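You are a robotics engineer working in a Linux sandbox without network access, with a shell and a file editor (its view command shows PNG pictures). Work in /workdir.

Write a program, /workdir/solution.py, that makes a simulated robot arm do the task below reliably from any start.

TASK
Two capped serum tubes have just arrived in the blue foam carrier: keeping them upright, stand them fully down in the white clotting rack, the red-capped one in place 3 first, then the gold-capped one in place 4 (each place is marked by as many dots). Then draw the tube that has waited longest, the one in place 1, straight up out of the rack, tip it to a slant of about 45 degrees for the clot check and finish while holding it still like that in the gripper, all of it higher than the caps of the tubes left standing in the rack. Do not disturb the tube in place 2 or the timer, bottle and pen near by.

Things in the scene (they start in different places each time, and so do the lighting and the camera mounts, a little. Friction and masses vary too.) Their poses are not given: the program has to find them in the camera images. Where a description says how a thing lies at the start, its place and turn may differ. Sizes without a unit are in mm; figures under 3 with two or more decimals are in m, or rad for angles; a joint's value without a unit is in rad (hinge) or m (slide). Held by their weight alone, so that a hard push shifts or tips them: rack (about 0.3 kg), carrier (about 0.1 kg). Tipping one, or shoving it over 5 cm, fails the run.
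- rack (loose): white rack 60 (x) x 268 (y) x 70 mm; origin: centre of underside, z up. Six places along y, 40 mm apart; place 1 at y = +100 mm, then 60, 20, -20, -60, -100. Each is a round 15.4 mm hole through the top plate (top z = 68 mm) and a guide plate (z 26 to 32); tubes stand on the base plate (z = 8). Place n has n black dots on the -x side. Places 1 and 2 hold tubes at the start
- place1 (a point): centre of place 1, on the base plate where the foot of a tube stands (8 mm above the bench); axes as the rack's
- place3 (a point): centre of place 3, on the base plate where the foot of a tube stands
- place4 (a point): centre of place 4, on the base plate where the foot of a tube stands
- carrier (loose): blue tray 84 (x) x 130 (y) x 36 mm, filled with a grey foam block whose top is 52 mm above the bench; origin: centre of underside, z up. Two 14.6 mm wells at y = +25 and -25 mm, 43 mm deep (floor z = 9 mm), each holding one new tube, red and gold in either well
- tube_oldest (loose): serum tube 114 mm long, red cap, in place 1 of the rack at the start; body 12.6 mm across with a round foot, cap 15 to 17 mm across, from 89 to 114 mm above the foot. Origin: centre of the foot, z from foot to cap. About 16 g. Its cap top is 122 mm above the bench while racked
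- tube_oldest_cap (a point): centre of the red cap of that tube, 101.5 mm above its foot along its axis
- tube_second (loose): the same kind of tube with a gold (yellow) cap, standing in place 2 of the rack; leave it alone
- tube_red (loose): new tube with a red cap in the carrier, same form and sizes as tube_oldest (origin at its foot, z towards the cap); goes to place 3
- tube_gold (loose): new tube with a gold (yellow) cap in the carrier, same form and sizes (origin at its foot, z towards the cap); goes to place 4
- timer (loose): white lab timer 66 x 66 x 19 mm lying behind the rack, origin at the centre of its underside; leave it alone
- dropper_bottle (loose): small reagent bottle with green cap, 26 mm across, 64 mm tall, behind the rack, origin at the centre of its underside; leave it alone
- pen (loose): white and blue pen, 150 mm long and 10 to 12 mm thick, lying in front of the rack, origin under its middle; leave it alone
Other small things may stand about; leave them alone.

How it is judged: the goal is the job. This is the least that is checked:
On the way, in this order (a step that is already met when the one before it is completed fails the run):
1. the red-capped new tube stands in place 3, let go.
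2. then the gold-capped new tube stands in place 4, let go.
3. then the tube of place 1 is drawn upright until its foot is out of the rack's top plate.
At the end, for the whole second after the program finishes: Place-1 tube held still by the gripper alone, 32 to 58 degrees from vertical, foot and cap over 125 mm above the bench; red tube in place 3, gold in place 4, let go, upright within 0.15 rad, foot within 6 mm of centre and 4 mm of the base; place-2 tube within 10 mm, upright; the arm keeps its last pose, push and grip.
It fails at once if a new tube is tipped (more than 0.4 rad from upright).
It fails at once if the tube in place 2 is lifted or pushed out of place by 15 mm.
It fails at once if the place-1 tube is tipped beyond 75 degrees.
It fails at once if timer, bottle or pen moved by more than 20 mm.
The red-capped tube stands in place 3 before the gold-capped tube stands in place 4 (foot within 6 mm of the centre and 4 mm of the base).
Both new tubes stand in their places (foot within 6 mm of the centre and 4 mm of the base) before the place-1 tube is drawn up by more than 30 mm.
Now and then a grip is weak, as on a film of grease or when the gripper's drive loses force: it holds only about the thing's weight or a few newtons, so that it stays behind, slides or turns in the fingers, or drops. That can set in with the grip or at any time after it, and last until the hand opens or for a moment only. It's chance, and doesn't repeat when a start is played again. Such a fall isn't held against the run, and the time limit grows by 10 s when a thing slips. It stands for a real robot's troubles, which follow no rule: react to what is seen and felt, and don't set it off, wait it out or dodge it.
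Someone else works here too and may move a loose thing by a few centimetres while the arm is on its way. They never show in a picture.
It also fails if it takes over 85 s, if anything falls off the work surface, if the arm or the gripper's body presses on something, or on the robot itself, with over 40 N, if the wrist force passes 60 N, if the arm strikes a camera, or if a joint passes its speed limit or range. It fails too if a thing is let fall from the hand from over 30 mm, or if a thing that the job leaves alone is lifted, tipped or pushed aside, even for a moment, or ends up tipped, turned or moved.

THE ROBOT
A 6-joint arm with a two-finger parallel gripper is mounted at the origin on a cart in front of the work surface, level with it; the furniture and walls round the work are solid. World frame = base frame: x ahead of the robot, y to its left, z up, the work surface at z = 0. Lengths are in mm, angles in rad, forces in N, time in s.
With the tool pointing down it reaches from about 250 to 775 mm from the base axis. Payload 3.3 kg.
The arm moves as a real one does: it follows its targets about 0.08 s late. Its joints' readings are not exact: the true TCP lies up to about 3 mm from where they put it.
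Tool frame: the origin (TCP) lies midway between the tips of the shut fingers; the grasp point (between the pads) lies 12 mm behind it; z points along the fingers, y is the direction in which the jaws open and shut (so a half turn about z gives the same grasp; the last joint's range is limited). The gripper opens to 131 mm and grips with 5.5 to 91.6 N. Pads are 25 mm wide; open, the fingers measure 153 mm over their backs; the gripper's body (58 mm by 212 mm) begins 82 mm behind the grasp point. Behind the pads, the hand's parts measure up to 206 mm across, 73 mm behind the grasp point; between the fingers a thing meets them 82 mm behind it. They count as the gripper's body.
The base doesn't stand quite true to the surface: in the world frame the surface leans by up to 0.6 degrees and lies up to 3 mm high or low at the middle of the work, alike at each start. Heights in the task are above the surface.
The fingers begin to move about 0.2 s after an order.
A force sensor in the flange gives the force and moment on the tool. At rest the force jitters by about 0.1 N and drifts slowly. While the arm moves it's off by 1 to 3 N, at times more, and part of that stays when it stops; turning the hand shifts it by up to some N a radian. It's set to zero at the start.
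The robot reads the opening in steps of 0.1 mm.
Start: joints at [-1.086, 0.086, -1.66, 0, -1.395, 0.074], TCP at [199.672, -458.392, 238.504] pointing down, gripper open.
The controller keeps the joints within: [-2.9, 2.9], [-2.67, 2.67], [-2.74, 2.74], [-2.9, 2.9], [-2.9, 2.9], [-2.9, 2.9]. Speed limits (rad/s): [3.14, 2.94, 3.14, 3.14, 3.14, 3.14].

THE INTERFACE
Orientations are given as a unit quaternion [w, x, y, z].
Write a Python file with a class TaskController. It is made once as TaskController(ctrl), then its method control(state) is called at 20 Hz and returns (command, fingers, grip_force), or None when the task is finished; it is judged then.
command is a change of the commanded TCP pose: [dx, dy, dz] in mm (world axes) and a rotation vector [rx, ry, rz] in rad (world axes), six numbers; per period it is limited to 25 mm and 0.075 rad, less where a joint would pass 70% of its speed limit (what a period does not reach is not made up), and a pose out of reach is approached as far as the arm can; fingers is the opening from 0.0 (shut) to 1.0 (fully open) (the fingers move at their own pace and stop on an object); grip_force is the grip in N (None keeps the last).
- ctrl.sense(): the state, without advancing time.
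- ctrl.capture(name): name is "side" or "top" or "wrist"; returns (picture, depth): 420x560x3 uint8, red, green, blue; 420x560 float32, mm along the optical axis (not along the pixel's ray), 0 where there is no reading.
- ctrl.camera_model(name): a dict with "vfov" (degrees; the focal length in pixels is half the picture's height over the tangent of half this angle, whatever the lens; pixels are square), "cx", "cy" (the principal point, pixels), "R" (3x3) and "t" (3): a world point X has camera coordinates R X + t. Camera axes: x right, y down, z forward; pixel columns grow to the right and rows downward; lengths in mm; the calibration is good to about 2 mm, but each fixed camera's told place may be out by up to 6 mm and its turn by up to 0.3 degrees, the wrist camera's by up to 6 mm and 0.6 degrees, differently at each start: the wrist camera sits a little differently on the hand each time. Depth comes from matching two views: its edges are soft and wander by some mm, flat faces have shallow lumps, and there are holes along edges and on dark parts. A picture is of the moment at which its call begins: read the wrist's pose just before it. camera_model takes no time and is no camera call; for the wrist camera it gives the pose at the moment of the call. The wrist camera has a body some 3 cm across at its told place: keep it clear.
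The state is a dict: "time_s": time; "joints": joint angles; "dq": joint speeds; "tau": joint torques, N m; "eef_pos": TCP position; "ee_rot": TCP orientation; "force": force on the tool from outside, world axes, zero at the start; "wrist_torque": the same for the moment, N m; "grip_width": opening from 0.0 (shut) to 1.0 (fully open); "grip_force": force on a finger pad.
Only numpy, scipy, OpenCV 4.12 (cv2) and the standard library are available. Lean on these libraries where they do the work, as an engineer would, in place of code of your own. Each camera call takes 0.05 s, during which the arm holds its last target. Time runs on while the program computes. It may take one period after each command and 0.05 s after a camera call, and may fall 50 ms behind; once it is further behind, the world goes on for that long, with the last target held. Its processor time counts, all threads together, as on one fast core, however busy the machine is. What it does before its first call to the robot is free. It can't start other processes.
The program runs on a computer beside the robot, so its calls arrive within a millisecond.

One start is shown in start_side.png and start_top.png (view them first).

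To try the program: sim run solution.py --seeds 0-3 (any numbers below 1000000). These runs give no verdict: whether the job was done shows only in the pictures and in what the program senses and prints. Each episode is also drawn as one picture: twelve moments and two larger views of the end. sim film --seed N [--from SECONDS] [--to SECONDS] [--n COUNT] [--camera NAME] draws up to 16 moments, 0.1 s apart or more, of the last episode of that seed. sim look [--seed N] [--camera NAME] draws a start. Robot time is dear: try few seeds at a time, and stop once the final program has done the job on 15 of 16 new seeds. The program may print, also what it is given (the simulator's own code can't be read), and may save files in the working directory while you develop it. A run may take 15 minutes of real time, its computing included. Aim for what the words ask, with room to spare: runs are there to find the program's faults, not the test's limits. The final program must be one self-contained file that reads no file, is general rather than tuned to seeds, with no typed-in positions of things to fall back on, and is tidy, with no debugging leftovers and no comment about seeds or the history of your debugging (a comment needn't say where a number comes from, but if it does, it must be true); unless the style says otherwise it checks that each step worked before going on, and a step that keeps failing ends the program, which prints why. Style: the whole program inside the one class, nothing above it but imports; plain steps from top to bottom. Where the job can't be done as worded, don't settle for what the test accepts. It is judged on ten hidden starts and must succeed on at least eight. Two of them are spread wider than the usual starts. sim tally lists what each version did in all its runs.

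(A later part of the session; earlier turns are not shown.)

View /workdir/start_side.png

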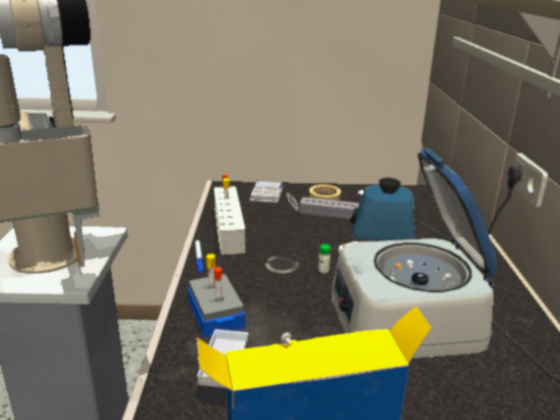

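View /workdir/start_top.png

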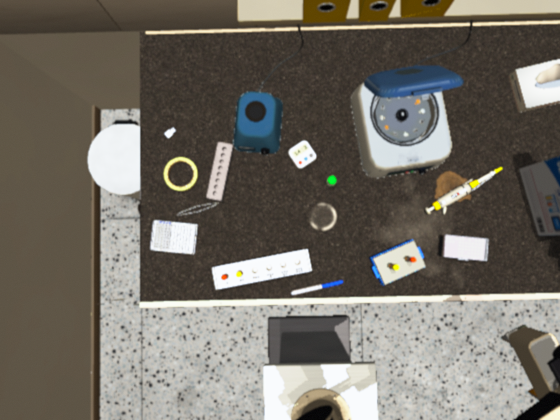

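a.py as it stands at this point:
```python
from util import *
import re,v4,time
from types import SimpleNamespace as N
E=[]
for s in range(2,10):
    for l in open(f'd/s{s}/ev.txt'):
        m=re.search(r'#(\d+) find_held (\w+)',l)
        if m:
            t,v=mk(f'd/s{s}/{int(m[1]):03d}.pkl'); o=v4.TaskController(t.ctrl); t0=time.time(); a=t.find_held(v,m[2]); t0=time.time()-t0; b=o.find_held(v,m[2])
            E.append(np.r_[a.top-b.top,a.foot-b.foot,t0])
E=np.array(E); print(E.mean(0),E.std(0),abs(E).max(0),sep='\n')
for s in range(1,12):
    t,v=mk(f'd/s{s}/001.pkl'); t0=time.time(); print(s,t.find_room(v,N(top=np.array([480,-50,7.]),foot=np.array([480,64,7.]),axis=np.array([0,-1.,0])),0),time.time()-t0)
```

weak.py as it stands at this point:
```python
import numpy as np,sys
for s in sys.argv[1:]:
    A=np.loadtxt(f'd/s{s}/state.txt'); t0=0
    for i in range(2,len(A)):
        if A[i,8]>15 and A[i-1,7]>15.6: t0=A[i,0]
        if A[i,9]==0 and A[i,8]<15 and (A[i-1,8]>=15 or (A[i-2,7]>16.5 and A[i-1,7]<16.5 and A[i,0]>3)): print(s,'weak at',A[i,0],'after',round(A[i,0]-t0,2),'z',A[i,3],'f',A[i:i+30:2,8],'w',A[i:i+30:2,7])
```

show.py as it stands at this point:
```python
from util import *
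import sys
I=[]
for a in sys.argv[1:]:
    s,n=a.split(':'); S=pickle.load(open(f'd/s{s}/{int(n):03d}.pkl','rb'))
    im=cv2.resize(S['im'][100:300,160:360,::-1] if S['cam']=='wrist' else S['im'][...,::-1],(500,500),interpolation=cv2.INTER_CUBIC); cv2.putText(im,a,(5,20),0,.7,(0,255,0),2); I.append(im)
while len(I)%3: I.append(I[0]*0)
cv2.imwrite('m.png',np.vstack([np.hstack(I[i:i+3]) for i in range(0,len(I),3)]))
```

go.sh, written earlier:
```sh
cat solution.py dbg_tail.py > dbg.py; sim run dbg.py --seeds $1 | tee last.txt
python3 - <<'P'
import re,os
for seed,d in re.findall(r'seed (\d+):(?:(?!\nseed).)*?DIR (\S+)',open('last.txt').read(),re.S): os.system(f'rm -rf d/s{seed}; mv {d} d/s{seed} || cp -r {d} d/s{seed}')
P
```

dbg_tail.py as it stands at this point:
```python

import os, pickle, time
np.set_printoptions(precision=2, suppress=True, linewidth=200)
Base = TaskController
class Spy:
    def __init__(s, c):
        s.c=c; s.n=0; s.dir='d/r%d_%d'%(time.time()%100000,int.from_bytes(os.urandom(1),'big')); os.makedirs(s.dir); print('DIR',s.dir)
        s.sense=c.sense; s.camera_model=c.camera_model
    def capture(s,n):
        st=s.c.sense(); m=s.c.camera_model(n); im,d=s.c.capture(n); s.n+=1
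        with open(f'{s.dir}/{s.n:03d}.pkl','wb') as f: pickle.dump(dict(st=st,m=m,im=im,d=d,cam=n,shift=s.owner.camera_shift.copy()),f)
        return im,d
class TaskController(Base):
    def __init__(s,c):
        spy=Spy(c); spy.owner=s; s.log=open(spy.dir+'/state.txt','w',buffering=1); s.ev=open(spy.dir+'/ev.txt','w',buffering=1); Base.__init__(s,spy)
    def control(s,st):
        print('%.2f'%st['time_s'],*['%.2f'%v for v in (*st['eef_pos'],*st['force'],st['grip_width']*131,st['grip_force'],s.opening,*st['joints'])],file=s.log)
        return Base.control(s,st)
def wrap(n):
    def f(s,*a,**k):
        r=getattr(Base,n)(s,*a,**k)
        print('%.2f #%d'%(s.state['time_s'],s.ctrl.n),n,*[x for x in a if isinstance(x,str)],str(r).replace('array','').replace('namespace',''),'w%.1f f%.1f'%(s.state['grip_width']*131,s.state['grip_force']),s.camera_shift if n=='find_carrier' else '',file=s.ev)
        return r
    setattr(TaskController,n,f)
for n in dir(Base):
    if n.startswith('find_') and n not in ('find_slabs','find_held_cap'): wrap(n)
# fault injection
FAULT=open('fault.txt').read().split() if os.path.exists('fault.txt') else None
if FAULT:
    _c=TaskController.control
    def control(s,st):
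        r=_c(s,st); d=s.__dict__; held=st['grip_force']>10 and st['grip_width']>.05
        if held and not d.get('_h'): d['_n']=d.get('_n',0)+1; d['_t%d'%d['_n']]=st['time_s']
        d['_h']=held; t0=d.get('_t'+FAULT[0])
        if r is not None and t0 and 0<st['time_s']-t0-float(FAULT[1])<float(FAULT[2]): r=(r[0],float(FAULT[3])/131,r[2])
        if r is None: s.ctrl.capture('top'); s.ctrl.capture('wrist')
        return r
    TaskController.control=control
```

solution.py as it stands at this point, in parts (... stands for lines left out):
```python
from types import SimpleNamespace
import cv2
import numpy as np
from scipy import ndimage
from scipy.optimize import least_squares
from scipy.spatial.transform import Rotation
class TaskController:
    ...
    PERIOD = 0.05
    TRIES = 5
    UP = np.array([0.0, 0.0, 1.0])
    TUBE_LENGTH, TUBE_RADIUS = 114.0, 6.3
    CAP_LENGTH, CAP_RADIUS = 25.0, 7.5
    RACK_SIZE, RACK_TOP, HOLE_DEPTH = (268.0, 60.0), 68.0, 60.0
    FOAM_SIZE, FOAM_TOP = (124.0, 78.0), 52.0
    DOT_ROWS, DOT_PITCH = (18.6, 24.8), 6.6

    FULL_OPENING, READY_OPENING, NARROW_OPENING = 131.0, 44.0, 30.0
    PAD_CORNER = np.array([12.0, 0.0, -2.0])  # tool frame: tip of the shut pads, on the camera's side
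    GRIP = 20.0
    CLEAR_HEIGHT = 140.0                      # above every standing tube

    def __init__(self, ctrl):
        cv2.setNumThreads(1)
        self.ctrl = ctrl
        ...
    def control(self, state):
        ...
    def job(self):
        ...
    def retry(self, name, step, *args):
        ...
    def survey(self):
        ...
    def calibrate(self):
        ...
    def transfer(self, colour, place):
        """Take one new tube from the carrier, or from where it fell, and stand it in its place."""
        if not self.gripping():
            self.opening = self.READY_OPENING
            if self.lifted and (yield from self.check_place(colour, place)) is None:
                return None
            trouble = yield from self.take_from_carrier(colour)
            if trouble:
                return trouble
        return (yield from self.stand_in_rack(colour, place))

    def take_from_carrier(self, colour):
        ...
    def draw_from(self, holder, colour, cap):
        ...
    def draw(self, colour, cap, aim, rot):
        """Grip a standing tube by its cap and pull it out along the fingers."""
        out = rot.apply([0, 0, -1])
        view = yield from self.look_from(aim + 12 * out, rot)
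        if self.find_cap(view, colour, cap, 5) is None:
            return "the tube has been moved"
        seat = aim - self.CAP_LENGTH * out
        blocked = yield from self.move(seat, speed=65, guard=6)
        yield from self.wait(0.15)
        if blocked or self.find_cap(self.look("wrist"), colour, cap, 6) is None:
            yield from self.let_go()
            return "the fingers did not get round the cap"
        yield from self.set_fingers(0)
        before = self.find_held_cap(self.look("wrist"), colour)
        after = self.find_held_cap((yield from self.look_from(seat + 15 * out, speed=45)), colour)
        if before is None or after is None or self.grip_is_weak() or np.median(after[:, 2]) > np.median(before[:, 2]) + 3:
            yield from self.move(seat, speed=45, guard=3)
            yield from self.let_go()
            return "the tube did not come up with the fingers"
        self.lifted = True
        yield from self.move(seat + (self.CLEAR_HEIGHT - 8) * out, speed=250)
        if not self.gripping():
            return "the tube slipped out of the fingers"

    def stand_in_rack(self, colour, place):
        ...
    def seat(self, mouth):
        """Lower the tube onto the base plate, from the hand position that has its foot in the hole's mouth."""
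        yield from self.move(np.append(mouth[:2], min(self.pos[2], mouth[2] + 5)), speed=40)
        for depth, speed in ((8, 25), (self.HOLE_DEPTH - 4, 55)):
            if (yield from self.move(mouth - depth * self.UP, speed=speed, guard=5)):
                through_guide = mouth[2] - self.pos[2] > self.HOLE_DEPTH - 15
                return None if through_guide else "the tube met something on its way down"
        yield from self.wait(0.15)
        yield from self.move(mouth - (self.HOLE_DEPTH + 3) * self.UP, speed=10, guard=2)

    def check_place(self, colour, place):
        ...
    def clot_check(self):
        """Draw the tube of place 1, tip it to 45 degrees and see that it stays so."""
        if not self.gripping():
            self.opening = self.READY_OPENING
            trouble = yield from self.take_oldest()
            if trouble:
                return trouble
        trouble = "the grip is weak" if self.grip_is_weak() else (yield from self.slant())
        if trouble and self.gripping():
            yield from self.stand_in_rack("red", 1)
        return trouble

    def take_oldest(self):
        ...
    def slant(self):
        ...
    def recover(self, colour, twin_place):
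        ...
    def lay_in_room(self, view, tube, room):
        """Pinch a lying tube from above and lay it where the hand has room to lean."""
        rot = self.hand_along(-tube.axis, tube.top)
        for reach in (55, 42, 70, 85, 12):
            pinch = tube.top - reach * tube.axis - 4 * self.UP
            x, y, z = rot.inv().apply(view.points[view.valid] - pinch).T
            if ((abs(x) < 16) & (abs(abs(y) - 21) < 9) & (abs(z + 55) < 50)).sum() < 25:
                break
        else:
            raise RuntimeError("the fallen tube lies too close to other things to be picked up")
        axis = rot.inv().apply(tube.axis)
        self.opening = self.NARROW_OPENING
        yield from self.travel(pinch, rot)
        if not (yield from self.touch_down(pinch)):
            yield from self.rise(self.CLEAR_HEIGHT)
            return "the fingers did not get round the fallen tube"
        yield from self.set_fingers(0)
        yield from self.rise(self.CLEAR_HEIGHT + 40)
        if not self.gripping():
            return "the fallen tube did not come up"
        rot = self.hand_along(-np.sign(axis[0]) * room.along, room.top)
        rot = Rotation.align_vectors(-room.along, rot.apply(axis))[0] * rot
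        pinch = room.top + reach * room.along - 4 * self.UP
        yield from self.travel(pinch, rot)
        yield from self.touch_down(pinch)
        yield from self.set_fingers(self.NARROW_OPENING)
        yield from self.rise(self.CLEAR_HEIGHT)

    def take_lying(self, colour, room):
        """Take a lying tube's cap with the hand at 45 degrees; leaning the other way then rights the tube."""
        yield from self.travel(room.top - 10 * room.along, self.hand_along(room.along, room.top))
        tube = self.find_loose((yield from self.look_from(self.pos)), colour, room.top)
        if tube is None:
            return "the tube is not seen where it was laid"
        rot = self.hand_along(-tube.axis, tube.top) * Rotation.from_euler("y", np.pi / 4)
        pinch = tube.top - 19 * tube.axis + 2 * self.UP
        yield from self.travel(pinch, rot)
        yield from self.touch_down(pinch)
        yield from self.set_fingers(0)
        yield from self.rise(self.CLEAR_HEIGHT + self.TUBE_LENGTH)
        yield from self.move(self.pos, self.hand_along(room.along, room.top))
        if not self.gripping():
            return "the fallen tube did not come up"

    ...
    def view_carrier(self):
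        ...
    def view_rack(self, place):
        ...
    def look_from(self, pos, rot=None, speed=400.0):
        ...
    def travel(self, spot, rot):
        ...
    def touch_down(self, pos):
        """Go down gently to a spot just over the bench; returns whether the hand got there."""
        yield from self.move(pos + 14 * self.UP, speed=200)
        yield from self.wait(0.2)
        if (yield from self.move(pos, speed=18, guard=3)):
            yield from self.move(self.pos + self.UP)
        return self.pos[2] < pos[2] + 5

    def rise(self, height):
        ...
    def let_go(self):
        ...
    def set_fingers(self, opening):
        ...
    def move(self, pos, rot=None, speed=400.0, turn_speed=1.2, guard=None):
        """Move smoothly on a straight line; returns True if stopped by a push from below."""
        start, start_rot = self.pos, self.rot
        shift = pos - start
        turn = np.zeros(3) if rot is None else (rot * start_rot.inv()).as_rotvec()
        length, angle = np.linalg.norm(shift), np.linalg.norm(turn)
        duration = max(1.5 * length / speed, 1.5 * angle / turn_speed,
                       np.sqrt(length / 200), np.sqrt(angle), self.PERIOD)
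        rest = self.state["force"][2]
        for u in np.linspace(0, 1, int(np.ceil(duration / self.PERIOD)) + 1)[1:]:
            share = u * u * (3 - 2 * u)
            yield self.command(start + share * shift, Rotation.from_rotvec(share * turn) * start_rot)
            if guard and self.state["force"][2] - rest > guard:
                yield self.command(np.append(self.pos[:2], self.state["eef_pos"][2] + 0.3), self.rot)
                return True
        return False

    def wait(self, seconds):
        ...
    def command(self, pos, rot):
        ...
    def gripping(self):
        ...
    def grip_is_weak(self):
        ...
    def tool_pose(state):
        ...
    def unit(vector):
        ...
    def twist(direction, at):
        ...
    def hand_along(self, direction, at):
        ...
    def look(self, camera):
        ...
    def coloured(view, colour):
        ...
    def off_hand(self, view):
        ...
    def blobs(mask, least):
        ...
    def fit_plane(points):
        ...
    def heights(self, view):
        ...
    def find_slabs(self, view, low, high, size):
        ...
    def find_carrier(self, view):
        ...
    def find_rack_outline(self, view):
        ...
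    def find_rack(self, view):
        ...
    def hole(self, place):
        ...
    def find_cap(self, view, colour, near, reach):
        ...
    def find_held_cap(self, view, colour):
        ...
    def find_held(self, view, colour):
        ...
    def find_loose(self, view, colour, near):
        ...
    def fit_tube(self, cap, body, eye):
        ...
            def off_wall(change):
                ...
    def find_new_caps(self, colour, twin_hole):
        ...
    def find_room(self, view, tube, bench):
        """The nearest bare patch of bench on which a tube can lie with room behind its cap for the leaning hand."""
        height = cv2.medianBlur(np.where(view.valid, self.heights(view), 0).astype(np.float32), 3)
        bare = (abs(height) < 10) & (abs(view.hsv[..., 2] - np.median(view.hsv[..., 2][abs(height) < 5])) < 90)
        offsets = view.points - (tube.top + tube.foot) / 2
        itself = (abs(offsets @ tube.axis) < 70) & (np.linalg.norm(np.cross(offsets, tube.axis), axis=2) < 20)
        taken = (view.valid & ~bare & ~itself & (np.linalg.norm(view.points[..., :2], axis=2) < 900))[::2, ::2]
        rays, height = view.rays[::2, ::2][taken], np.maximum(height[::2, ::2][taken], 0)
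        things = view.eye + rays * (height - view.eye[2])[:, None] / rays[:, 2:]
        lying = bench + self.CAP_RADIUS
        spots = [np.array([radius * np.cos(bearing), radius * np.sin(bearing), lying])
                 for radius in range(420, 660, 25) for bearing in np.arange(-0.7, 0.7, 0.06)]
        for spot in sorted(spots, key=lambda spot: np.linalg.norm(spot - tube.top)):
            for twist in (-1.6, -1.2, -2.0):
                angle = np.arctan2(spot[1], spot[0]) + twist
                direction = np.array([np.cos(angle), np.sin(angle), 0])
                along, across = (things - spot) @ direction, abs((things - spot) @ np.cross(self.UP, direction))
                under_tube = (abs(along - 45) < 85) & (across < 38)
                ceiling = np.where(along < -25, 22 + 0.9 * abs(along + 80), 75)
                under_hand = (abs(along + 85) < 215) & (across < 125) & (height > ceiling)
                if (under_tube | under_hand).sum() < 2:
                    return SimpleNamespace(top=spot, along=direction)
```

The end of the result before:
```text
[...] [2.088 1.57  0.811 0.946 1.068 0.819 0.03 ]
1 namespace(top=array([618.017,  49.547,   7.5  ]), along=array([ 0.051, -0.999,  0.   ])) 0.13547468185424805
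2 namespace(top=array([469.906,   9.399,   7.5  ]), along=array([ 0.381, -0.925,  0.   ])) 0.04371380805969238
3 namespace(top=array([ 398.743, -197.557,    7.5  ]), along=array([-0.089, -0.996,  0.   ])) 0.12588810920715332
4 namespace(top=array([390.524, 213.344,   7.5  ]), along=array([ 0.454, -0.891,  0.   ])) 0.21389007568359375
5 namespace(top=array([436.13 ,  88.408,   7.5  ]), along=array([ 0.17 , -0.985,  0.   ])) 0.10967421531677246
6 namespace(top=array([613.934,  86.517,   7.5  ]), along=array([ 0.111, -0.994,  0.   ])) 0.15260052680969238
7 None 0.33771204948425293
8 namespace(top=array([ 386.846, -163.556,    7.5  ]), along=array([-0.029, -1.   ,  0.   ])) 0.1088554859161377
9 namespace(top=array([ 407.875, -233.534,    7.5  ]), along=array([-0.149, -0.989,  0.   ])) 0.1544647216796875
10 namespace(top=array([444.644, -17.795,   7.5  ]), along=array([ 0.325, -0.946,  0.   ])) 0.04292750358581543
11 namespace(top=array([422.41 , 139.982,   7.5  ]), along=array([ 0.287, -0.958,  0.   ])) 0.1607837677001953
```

```bash
cd /workdir; python3 - <<'E'
s=open('solution.py').read()
def rep(a,b):
    global s
    assert a in s,a
    s=s.replace(a,b)
rep("25.0, 7.5","25.0, 7.0")
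rep("(-1.6, -1.2, -2.0)","(-1.6, -1.3, -1.9, -1.0, -0.7)")
rep("range(420, 660, 25) for bearing in np.arange(-0.7, 0.7, 0.06)","range(410, 680, 20) for bearing in np.arange(-0.8, 0.8, 0.06)")
rep('''        yield from self.travel(room.top - 10''','''        self.opening = self.READY_OPENING
        yield from self.travel(room.top - 10''')
open('solution.py','w').write(s)
E
python3 a.py | cut -c1-110; echo "1 2.1 0.5 19" > fault.txt; bash go.sh 10-11; echo "2 2.7 0.5 19" > fault.txt; bash go.sh 12;  echo "3 2.6 0.5 19" > fault.txt; bash go.sh 13; rm fault.txt
```

```text
[-0.516  0.423  0.242 -0.096 -0.248  0.245  0.019]
[0.546 0.394 0.241 0.377 0.244 0.224 0.002]
[1.58  1.418 0.82  0.973 0.953 0.818 0.028]
1 namespace(top=array([629.874, -12.599,   7.   ]), along=array([ 0.248, -0.969,  0.   ])) 0.1978621482849121
2 namespace(top=array([469.624,  18.795,   7.   ]), along=array([ 0.306, -0.952,  0.   ])) 0.05925607681274414
3 namespace(top=array([ 407.138, -191.673,    7.   ]), along=array([-0.168, -0.986,  0.   ])) 0.18909502029418
4 namespace(top=array([ 380.753, -152.077,    7.   ]), along=array([ 0.19 , -0.982,  0.   ])) 0.16065692901611
5 namespace(top=array([424.508,  68.507,   7.   ]), along=array([ 0.418, -0.909,  0.   ])) 0.14351439476013184
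6 namespace(top=array([626.853,  62.895,   7.   ]), along=array([ 0.362, -0.932,  0.   ])) 0.2482740879058838
7 namespace(top=array([ 389.187, -128.972,    7.   ]), along=array([ 0.248, -0.969,  0.   ])) 0.14552187919616
8 namespace(top=array([ 389.187, -128.972,    7.   ]), along=array([-0.049, -0.999,  0.   ])) 0.13807249069213
9 namespace(top=array([ 415.155, -260.281,    7.   ]), along=array([-0.285, -0.958,  0.   ])) 0.28306150436401
10 namespace(top=array([468.497, -37.56 ,   7.   ]), along=array([ 0.471, -0.882,  0.   ])) 0.0220720767974853
11 namespace(top=array([439.154,  98.203,   7.   ]), along=array([ 0.887, -0.462,  0.   ])) 0.1735665798187255
seed 10: ran (61.07 s, 0.07 s of it while the program computed)
  peaks (forces smoothed over 0.04 s; joint_speed as a share of its limit): {'wrist_N': 20.54, 'joint_speed': 0.42}
  printed:
    DIR d/r17015_76
    Trouble with racking the red tube: the tube is not seen in the fingers
    The red-capped tube fell; picking it up.
    Done: both new tubes are racked and the oldest is held at a slant.
seed 11: ran (53.32 s, 0.17 s of it while the program computed)
  peaks (forces smoothed over 0.04 s; joint_speed as a share of its limit): {'wrist_N': 32.16, 'joint_speed': 0.4}
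  printed:
    DIR d/r17015_98
    Trouble with racking the red tube: the tube is not seen in the fingers
    The red-capped tube fell; picking it up.
    Trouble with racking the red tube: the fingers did not get round the fallen tube
    The red-capped tube fell; picking it up.
    Trouble with racking the red tube: the fingers did not get round the fallen tube
    The red-capped tube fell; picking it up.
    Trouble with racking the red tube: the fingers did not get round the fallen tube
    The red-capped tube fell; picking it up.
    Trouble with racking the red tube: the fingers did not get round the fallen tube
    Stopped: racking the red tube failed 5 times: the fingers did not get round the fallen tube
seed 10 drawn, picture: /workdir/pics/film_16_10.png
seed 11 drawn, picture: /workdir/pics/film_16_11.png
2 run
seed 12: ran (35.7 s)
  peaks (forces smoothed over 0.04 s; joint_speed as a share of its limit): {'wrist_N': 6.33, 'joint_speed': 0.35}
  printed:
    DIR d/r17091_17
    Done: both new tubes are racked and the oldest is held at a slant.
seed 12 drawn, picture: /workdir/pics/film_17_12.png
1 run
seed 13: ran (41.65 s)
  peaks (forces smoothed over 0.04 s; joint_speed as a share of its limit): {'wrist_N': 6.38, 'joint_speed': 0.48}
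  printed:
    DIR d/r17141_250
    Trouble with the clot check: the tube did not come up with the fingers
    Done: both new tubes are racked and the oldest is held at a slant.
seed 13 drawn, picture: /workdir/pics/film_18_13.png
1 run
```

```bash
cd /workdir; sed -n 7,22p d/s10/ev.txt | cut -c1-190; echo; sed -n 7,20p d/s11/ev.txt | cut -c1-190; for s in 10 11; do awk '$7>4' d/s$s/state.txt | cut -d' ' -f1-10| head -24;echo; done; python3 weak.py 12 13; sim film --seed 10 --from 14 --to 40 --n 16; python3 show.py 10:13 10:14 10:16 10:17 11:13 11:14
```

View /workdir/m.png

```text
6.20 #8 find_held red (top=([ -0.18,   0.54, -25.88]), axis=([ 0.01,  0.01, -1.  ]), foot=([-0.77, -0.24, 88.12])) w14.6 f20.0 
7.75 #9 find_held red None w0.5 f0.0 
7.75 #9 find_rack (centre=([593.43,  54.82,  63.61]), along=([-0.22, -0.98,  0.  ]), step=([ -8.76, -39.18,  -0.06])) w0.5 f0.0 
8.80 #10 find_rack (centre=([593.1 ,  54.4 ,  63.85]), along=([-0.22, -0.98,  0.  ]), step=([ -8.81, -39.15,  -0.08])) w44.0 f0.0 
8.80 #10 find_cap red None w44.0 f0.0 
10.35 #11 find_carrier (centre=([ 432.96, -234.45,   47.93]), along=([ 0.07, -1.  , -0.  ])) w44.0 f0.0 [ 3.63  4.2  -2.06]
10.35 #11 find_cap red None w44.0 f0.0 
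11.85 #12 find_carrier (centre=([ 435.69, -227.86,   47.32]), along=([-0.03, -1.  , -0.  ])) w44.0 f0.0 [ 3.63  4.2  -2.06]
11.85 #12 find_rack_outline (centre=([592.74,  57.96,  62.39]), along=([-0.22, -0.98, -0.  ]), step=([ -8.79, -39.02,  -0.  ])) w44.0 f0.0 
11.85 #12 find_new_caps red [([515.52,  59.1 ,   5.13])] w44.0 f0.0 
14.60 #13 find_loose red (top=([515.44,  65.21,   3.53]), axis=([0.14, 0.99, 0.03]), foot=([499.24, -47.59,   0.51])) w44.0 f0.0 
14.60 #13 find_cap red None w44.0 f0.0 
14.60 #13 find_room (top=([464.  ,  74.88,   2.67]), along=([ 0.13, -0.99,  0.  ])) w44.0 f0.0 
25.37 #14 find_loose red (top=([463.66,  76.34,   3.78]), axis=([-0.14,  0.99,  0.03]), foot=([479.64, -36.49,   0.59])) w44.0 f0.0 
32.07 #15 find_held red (top=([-11.38,   0.24,  -9.03]), axis=([-0.63,  0.01, -0.77]), foot=([60.82, -0.96, 79.18])) w14.5 f20.0 
33.32 #16 find_held red (top=([-11.14,   0.46,  -9.  ]), axis=([-0.63,  0.01, -0.77]), foot=([61.18, -0.81, 79.12])) w14.5 f20.0 

6.75 #8 find_held red (top=([ -0.  ,   0.79, -24.77]), axis=([ 0.01,  0.01, -1.  ]), foot=([-1.29, -0.61, 89.22])) w14.6 f19.9 
8.05 #9 find_held red None w0.6 f0.0 
8.05 #9 find_rack (centre=([621.54,  71.52,  66.46]), along=([-0.29, -0.96,  0.  ]), step=([-11.51, -38.02,  -0.09])) w0.6 f0.0 
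9.05 #10 find_rack (centre=([622.  ,  70.98,  65.97]), along=([-0.29, -0.96,  0.  ]), step=([-11.57, -37.99,  -0.1 ])) w44.0 f0.0 
9.05 #10 find_cap red None w44.0 f0.0 
10.30 #11 find_carrier (centre=([470.58, -63.5 ,  50.13]), along=([ 0.11, -0.99, -0.  ])) w44.0 f0.0 [ 3.83 -2.   -0.68]
10.30 #11 find_cap red None w44.0 f0.0 
12.40 #12 find_carrier (centre=([466.82, -64.61,  50.85]), along=([ 0.16, -0.99, -0.  ])) w44.0 f0.0 [ 3.83 -2.   -0.68]
12.40 #12 find_rack_outline (centre=([615.96,  71.  ,  64.38]), along=([-0.28, -0.96, -0.  ]), step=([-11.03, -38.45,  -0.  ])) w44.0 f0.0 
12.40 #12 find_new_caps red [([545.07, 168.24,   8.03])] w44.0 f0.0 
15.55 #13 find_loose red (top=([549.03, 178.86,   5.87]), axis=([-0.06,  1.  ,  0.02]), foot=([555.66,  65.07,   3.75])) w44.0 f0.0 
15.55 #13 find_cap red None w44.0 f0.0 
15.55 #13 find_room (top=([499.66, 176.75,   5.93]), along=([ 0.01, -1.  ,  0.  ])) w44.0 f0.0 
20.01 #14 find_rack (centre=([621.95,  70.98,  65.96]), along=([-0.29, -0.96,  0.  ]), step=([-11.55, -37.98,  -0.11])) w44.0 f0.0 
18.12 507.65 10.58 -0.96 -1.48 2.02 12.85 29.95 6.52 30.00
18.17 507.66 10.57 -0.96 -1.65 2.30 12.71 30.07 6.33 30.00
18.22 507.66 10.58 -0.95 -1.21 2.46 12.74 30.07 6.31 30.00
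18.27 507.67 10.58 -0.95 -1.37 2.39 12.86 30.07 6.32 30.00
18.32 507.66 10.58 -0.96 -1.68 2.16 12.72 30.07 6.32 0.00
18.37 507.65 10.58 -0.97 -1.36 2.44 12.96 30.07 6.31 0.00
18.42 507.65 10.57 -0.97 -1.47 2.37 12.81 30.07 6.32 0.00
18.47 507.66 10.58 -0.95 -1.62 2.39 12.79 30.07 6.32 0.00
18.52 506.34 10.60 -1.00 -6.94 1.62 14.57 25.04 7.00 0.00
18.57 506.33 10.63 -1.00 -5.45 0.57 13.13 15.73 6.87 0.00
18.62 506.36 10.61 -1.00 -3.75 0.68 11.98 12.21 20.50 0.00
18.67 506.37 10.63 -1.00 -3.76 0.72 11.93 12.21 20.41 0.00
18.72 506.35 10.62 -1.01 -3.55 0.62 12.12 12.21 20.39 0.00
18.77 506.35 10.63 -1.02 -3.74 0.59 12.04 12.21 20.39 0.00
23.17 471.31 20.18 -0.69 -0.92 -0.51 4.08 12.08 20.35 30.00
28.87 465.82 56.81 7.32 -0.02 0.86 4.42 44.04 2.28 44.00
28.92 465.91 56.64 7.18 -2.34 4.22 8.45 44.04 4.48 44.00
28.97 465.92 56.63 7.18 -2.67 4.17 8.19 44.04 4.31 44.00
29.02 465.92 56.64 7.19 -2.74 4.06 8.18 44.04 4.28 44.00
29.07 465.92 56.66 7.19 -2.54 3.94 8.13 44.04 4.30 0.00
29.12 465.91 56.64 7.17 -2.60 3.82 8.24 44.04 4.30 0.00
29.17 465.93 56.65 7.19 -2.48 3.86 8.12 44.04 4.30 0.00
29.22 465.93 56.65 7.18 -2.46 3.94 8.28 44.04 4.29 0.00
29.27 466.00 56.60 7.22 1.00 -0.35 6.56 39.01 3.56 0.00

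17.56 552.49 123.07 23.92 4.80 1.04 8.02 29.95 0.00 30.00
17.66 554.40 123.23 18.09 -1.37 -1.00 34.55 29.95 0.00 30.00
17.71 555.72 123.15 17.79 -0.88 -2.13 23.77 29.95 0.00 30.00
17.76 555.75 123.14 17.80 -1.12 -1.66 25.06 29.95 0.00 30.00
17.81 555.76 123.14 17.81 -1.09 -1.59 25.01 29.95 0.00 30.00
17.86 555.75 123.15 17.82 -1.12 -1.52 24.90 29.95 0.00 30.00
17.91 555.76 123.14 17.82 -1.13 -1.43 24.95 29.95 0.00 30.00
17.96 555.76 123.16 17.82 -1.12 -1.39 24.78 29.95 0.00 30.00
18.01 555.78 123.15 17.80 -1.58 -1.91 24.69 29.95 0.00 30.00
18.06 555.94 123.20 17.78 -1.84 -1.99 23.12 29.95 0.00 30.00
18.11 556.09 123.24 17.77 -2.34 -2.55 22.81 29.95 0.00 30.00
18.16 556.39 123.29 17.68 -2.77 -3.14 26.63 29.95 0.00 30.00
18.21 556.80 123.43 17.49 -2.70 -4.30 30.26 29.95 0.00 30.00
18.26 557.10 123.39 17.37 -1.56 -4.44 29.37 29.95 0.00 30.00
18.31 556.95 123.36 17.52 -0.73 -3.36 18.56 29.95 0.00 30.00
18.36 556.07 123.13 17.93 -0.28 -1.56 17.00 29.95 0.00 30.00
18.41 555.42 122.95 18.12 -0.34 -0.49 15.12 29.95 0.00 30.00
18.46 554.67 122.75 18.47 -0.35 0.29 7.96 29.95 0.00 30.00
28.51 551.96 123.17 19.34 -5.26 1.01 10.96 29.95 0.00 30.00
28.56 554.60 123.16 18.02 -1.94 -1.68 30.72 29.95 0.00 30.00
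28.61 555.64 122.92 17.83 -2.06 -2.61 24.82 29.95 0.00 30.00
28.66 555.67 122.92 17.85 -1.71 -2.57 25.23 29.95 0.00 30.00
28.71 555.67 122.93 17.85 -1.87 -2.44 25.46 29.95 0.00 30.00
28.76 555.66 122.93 17.84 -2.28 -2.38 25.54 29.95 0.00 30.00

12 weak at 10.6 after 5.5 z 141.34 f [ 4.68  1.77 20.   20.   20.   20.   20.   20.   20.   20.   20.   20.
 20.   20.   20.  ] w [14.97 15.1  14.6  14.6  14.6  14.6  14.6  14.6  14.6  14.6  14.6  14.6
 14.6  14.6  14.6 ]
12 weak at 20.85 after 3.0 z 227.67 f [11.17  1.34 20.   20.   20.   20.   20.   20.   20.   20.   20.   20.
 20.   20.   20.  ] w [14.85 15.1  14.6  14.6  14.6  14.6  14.6  14.6  14.6  14.6  14.6  14.6
 14.6  14.6  14.6 ]
13 weak at 30.9 after 0.25 z 94.75 f [0.87 0.55 0.55 0.54 0.54 0.54 0.54 0.54 0.54 0.54 0.54 0.54 0.54 0.54
 0.  ] w [15.1  15.1  15.1  15.35 15.1  15.1  15.1  15.1  15.1  15.1  15.35 15.23
 15.23 15.1  20.26]
picture: /workdir/pics/part_0_10.png
```

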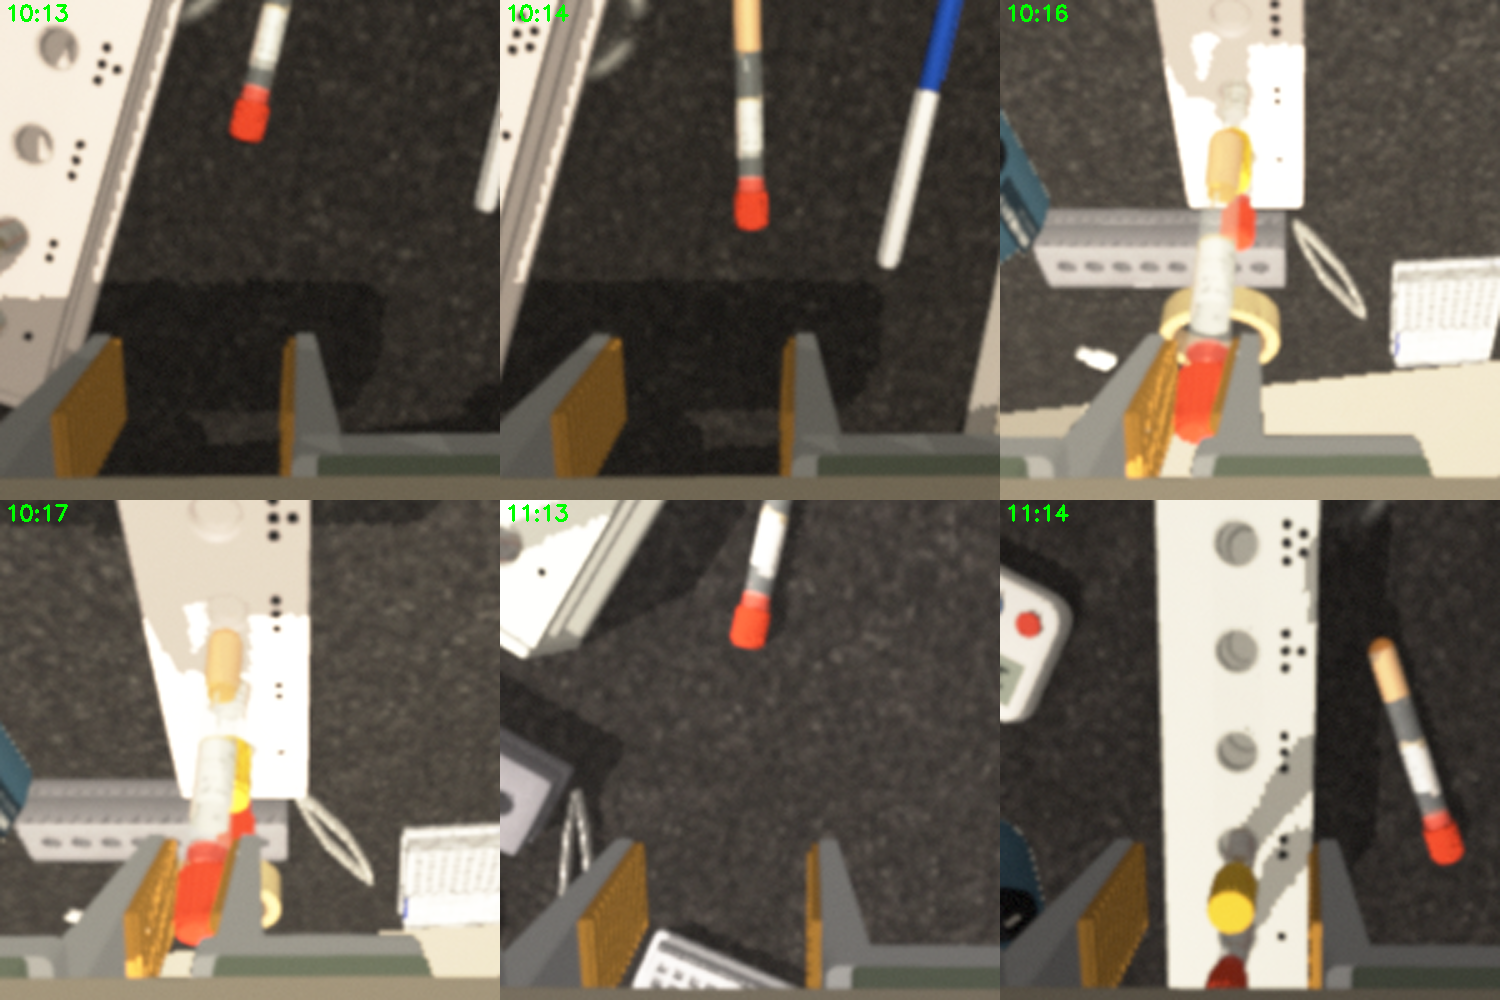

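```bash
cd /workdir; grep held d/s12/ev.txt | cut -c1-150; python3 - <<'E'
s=open('solution.py').read()
def rep(a,b):
    global s
    assert a in s,a
    s=s.replace(a,b)
def between(a,b,new):
    global s
    i=s.index(a); j=s.index(b,i) if b else len(s); s=s[:i]+new+s[j:]
between("        rot = self.hand_along(-tube.axis, tube.top)\n        for reach","        self.opening = self.NARROW",'''        reach, pinch, rot = self.choose_pinch(view, tube)
        axis = rot.inv().apply(tube.axis)
        sink = tube.top - reach * tube.axis - pinch
''')
rep("room.top + reach * room.along - 4 * self.UP","room.top + reach * room.along - sink")
rep('''    def take_lying''','''    def choose_pinch(self, view, tube):
        """Where along a lying tube, and with what lean, the fingers and the hand clear everything seen."""
        near = view.points[self.off_hand(view)]
        things = np.vstack([near, self.overview.points[self.overview.valid & (self.overview.points[..., 2] > 85)]])
        things = things[(things[:, 2] > min(tube.top[2], tube.foot[2])) & (np.linalg.norm(things - tube.top, axis=1) < 300)]
        for lean in (0, 0.3, -0.3):
            rot = self.hand_along(-tube.axis, tube.top) * Rotation.from_euler("y", lean)
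            for reach in (55, 42, 70, 85, 100, 12):
                pinch = tube.top - reach * tube.axis - (3.5 - 10 * abs(lean)) * self.UP
                x, y, z = rot.inv().apply(things - pinch).T
                fingers = (abs(x) < 16) & (abs(y) > 12) & (abs(y) < 26 - z / 5) & (z < -3)
                body = (abs(x) < 35) & (abs(y) < 112) & (z < -83)
                if fingers.sum() < 20 and body.sum() < 8:
                    return reach, pinch, rot
        raise RuntimeError("the fallen tube lies too close to other things to be picked up")

    def take_lying''')
between("        yield from self.move(pos + 14","        return self.pos[2] <",'''        if ((yield from self.move(pos + 12 * self.UP, speed=130, guard=7))
                or (yield from self.move(pos, speed=18, guard=3))):
            yield from self.move(self.pos + 0.5 * self.UP)
''')
between("        for u in np.linspace","            share =",'''        progress = np.linspace(0, 1, int(np.ceil(duration / self.PERIOD)) + 1)[1:]
        # The arm lags behind its target, so a guarded move keeps watch a little longer.
        for u in np.append(progress, np.ones(3 if guard else 0)):
''')
rep('''speed=65, guard=6)
        yield from self.wait(0.15)
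''','''speed=65, guard=6)
''')
rep('''        yield from self.wait(0.15)
        yield from self.move(mouth''','''        yield from self.move(mouth''')
rep("[12.0, 0.0, -2.0]","[12.0, 0.0, -3.0]")
open('solution.py','w').write(s)
s=open('dbg_tail.py').read()
rep("held=st['grip_force']>10 and st['grip_width']>.05","held=s.gripping() and st['time_s']>3")
open('dbg_tail.py','w').write(s)
E
echo "1 2.1 0.5 19" > fault.txt; bash go.sh 11; echo "2 2.3 0.5 19" > fault.txt; bash go.sh 14-15;  echo "3 2.6 0.5 19" > fault.txt; bash go.sh 16-17; rm fault.txt; sim tally | tail -3
```

```text
6.85 #8 find_held red (top=([  0.18,   0.27, -25.23]), axis=([ 0.01,  0.01, -1.  ]), foot=([-0.92, -0.83, 88.76])) w14.6 f20.0 
8.25 #9 find_held red (top=([  0.16,   0.34, -25.15]), axis=([ 0.  ,  0.01, -1.  ]), foot=([-0.08, -0.24, 88.85])) w14.6 f20.0 
9.10 #10 find_held red (top=([  0.37,   0.55, -25.17]), axis=([ 0.01,  0.02, -1.  ]), foot=([-0.74, -1.23, 88.81])) w14.6 f20.0 
19.60 #17 find_held gold (top=([  2.27,   0.65, -25.42]), axis=([ 0.04,  0.02, -1.  ]), foot=([-2.65, -1.29, 88.45])) w14.6 f20.0 
21.00 #18 find_held gold (top=([  2.43,   1.22, -22.31]), axis=([ 0.05,  0.02, -1.  ]), foot=([-3.05, -1.15, 91.53])) w15.1 f1.3 
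21.80 #19 find_held gold (top=([  2.49,   1.14, -20.36]), axis=([ 0.04,  0.02, -1.  ]), foot=([-2.52, -0.71, 93.51])) w14.6 f20.0 
31.90 #26 find_held red (top=([ -0.59,   0.64, -24.85]), axis=([ 0.01,  0.  , -1.  ]), foot=([-2.15,  0.4 , 89.14])) w14.6 f20.0 
33.60 #27 find_held red (top=([ -0.77,   0.6 , -24.97]), axis=([ 0.,  0., -1.]), foot=([-1.06,  0.1 , 89.02])) w14.6 f20.0 
34.25 #28 find_held red (top=([ -0.78,   0.7 , -24.87]), axis=([ 0.,  0., -1.]), foot=([-1.24,  0.53, 89.13])) w14.6 f20.0 
seed 11: ran (17.13 s, 0.13 s of it while the program computed)
  peaks (forces smoothed over 0.04 s; joint_speed as a share of its limit): {'wrist_N': 1.77, 'joint_speed': 0.4}
  printed:
    DIR d/r17660_214
    Trouble with racking the red tube: the tube is not seen in the fingers
    The red-capped tube fell; picking it up.
    Stopped: the fallen tube lies too close to other things to be picked up
seed 11 drawn, picture: /workdir/pics/film_19_11.png
1 run
seed 14: ran (29.95 s, 0.15 s of it while the program computed)
  peaks (forces smoothed over 0.04 s; joint_speed as a share of its limit): {'wrist_N': 4.05, 'joint_speed': 0.35}
  printed:
    DIR d/r17685_49
    Trouble with racking the gold tube: the tube is not seen in the fingers
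    The gold-capped tube fell; picking it up.
    Stopped: the fallen tube lies too close to other things to be picked up
seed 15: ran (70.15 s)
  peaks (forces smoothed over 0.04 s; joint_speed as a share of its limit): {'wrist_N': 5.14, 'joint_speed': 0.49}
  printed:
    DIR d/r17685_100
    Trouble with racking the red tube: the tube did not come up with the fingers
    Trouble with racking the red tube: the tube is not seen in the fingers
    The red-capped tube fell; picking it up.
    Done: both new tubes are racked and the oldest is held at a slant.
seed 14 drawn, picture: /workdir/pics/film_21_14.png
seed 15 drawn, picture: /workdir/pics/film_21_15.png
2 run
seed 16: ran (58.65 s)
  peaks (forces smoothed over 0.04 s; joint_speed as a share of its limit): {'wrist_N': 4.69, 'joint_speed': 0.39}
  printed:
    DIR d/r17776_217
    Trouble with the clot check: the tube is not seen in the fingers
    Trouble with the clot check: the fallen tube is not found
    Trouble with the clot check: the fallen tube is not found
    Trouble with the clot check: the fallen tube is not found
    Trouble with the clot check: the fallen tube is not found
    Stopped: the clot check failed 5 times: the fallen tube is not found
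seed 17: ran (59.25 s)
  peaks (forces smoothed over 0.04 s; joint_speed as a share of its limit): {'wrist_N': 4.74, 'joint_speed': 0.44}
  printed:
    DIR d/r17776_76
    Trouble with the clot check: the tube is not seen in the fingers
    Trouble with the clot check: the fallen tube is not found
    Trouble with the clot check: the fallen tube is not found
    Trouble with the clot check: the fallen tube is not found
    Trouble with the clot check: the fallen tube is not found
    Stopped: the clot check failed 5 times: the fallen tube is not found
seed 16 drawn, picture: /workdir/pics/film_23_16.png
seed 17 drawn, picture: /workdir/pics/film_23_17.png
2 run
version 6, dbg.py: 4 runs, on seeds 10-13; peak wrist force 32 N, highest fall 117 mm, largest shift of a thing to be left alone 6 mm
version 7, dbg.py: 5 runs, on seeds 11,14-17; peak wrist force 5 N, highest fall 126 mm, largest shift of a thing to be left alone 106 mm
The program as it stands hasn't run.
```

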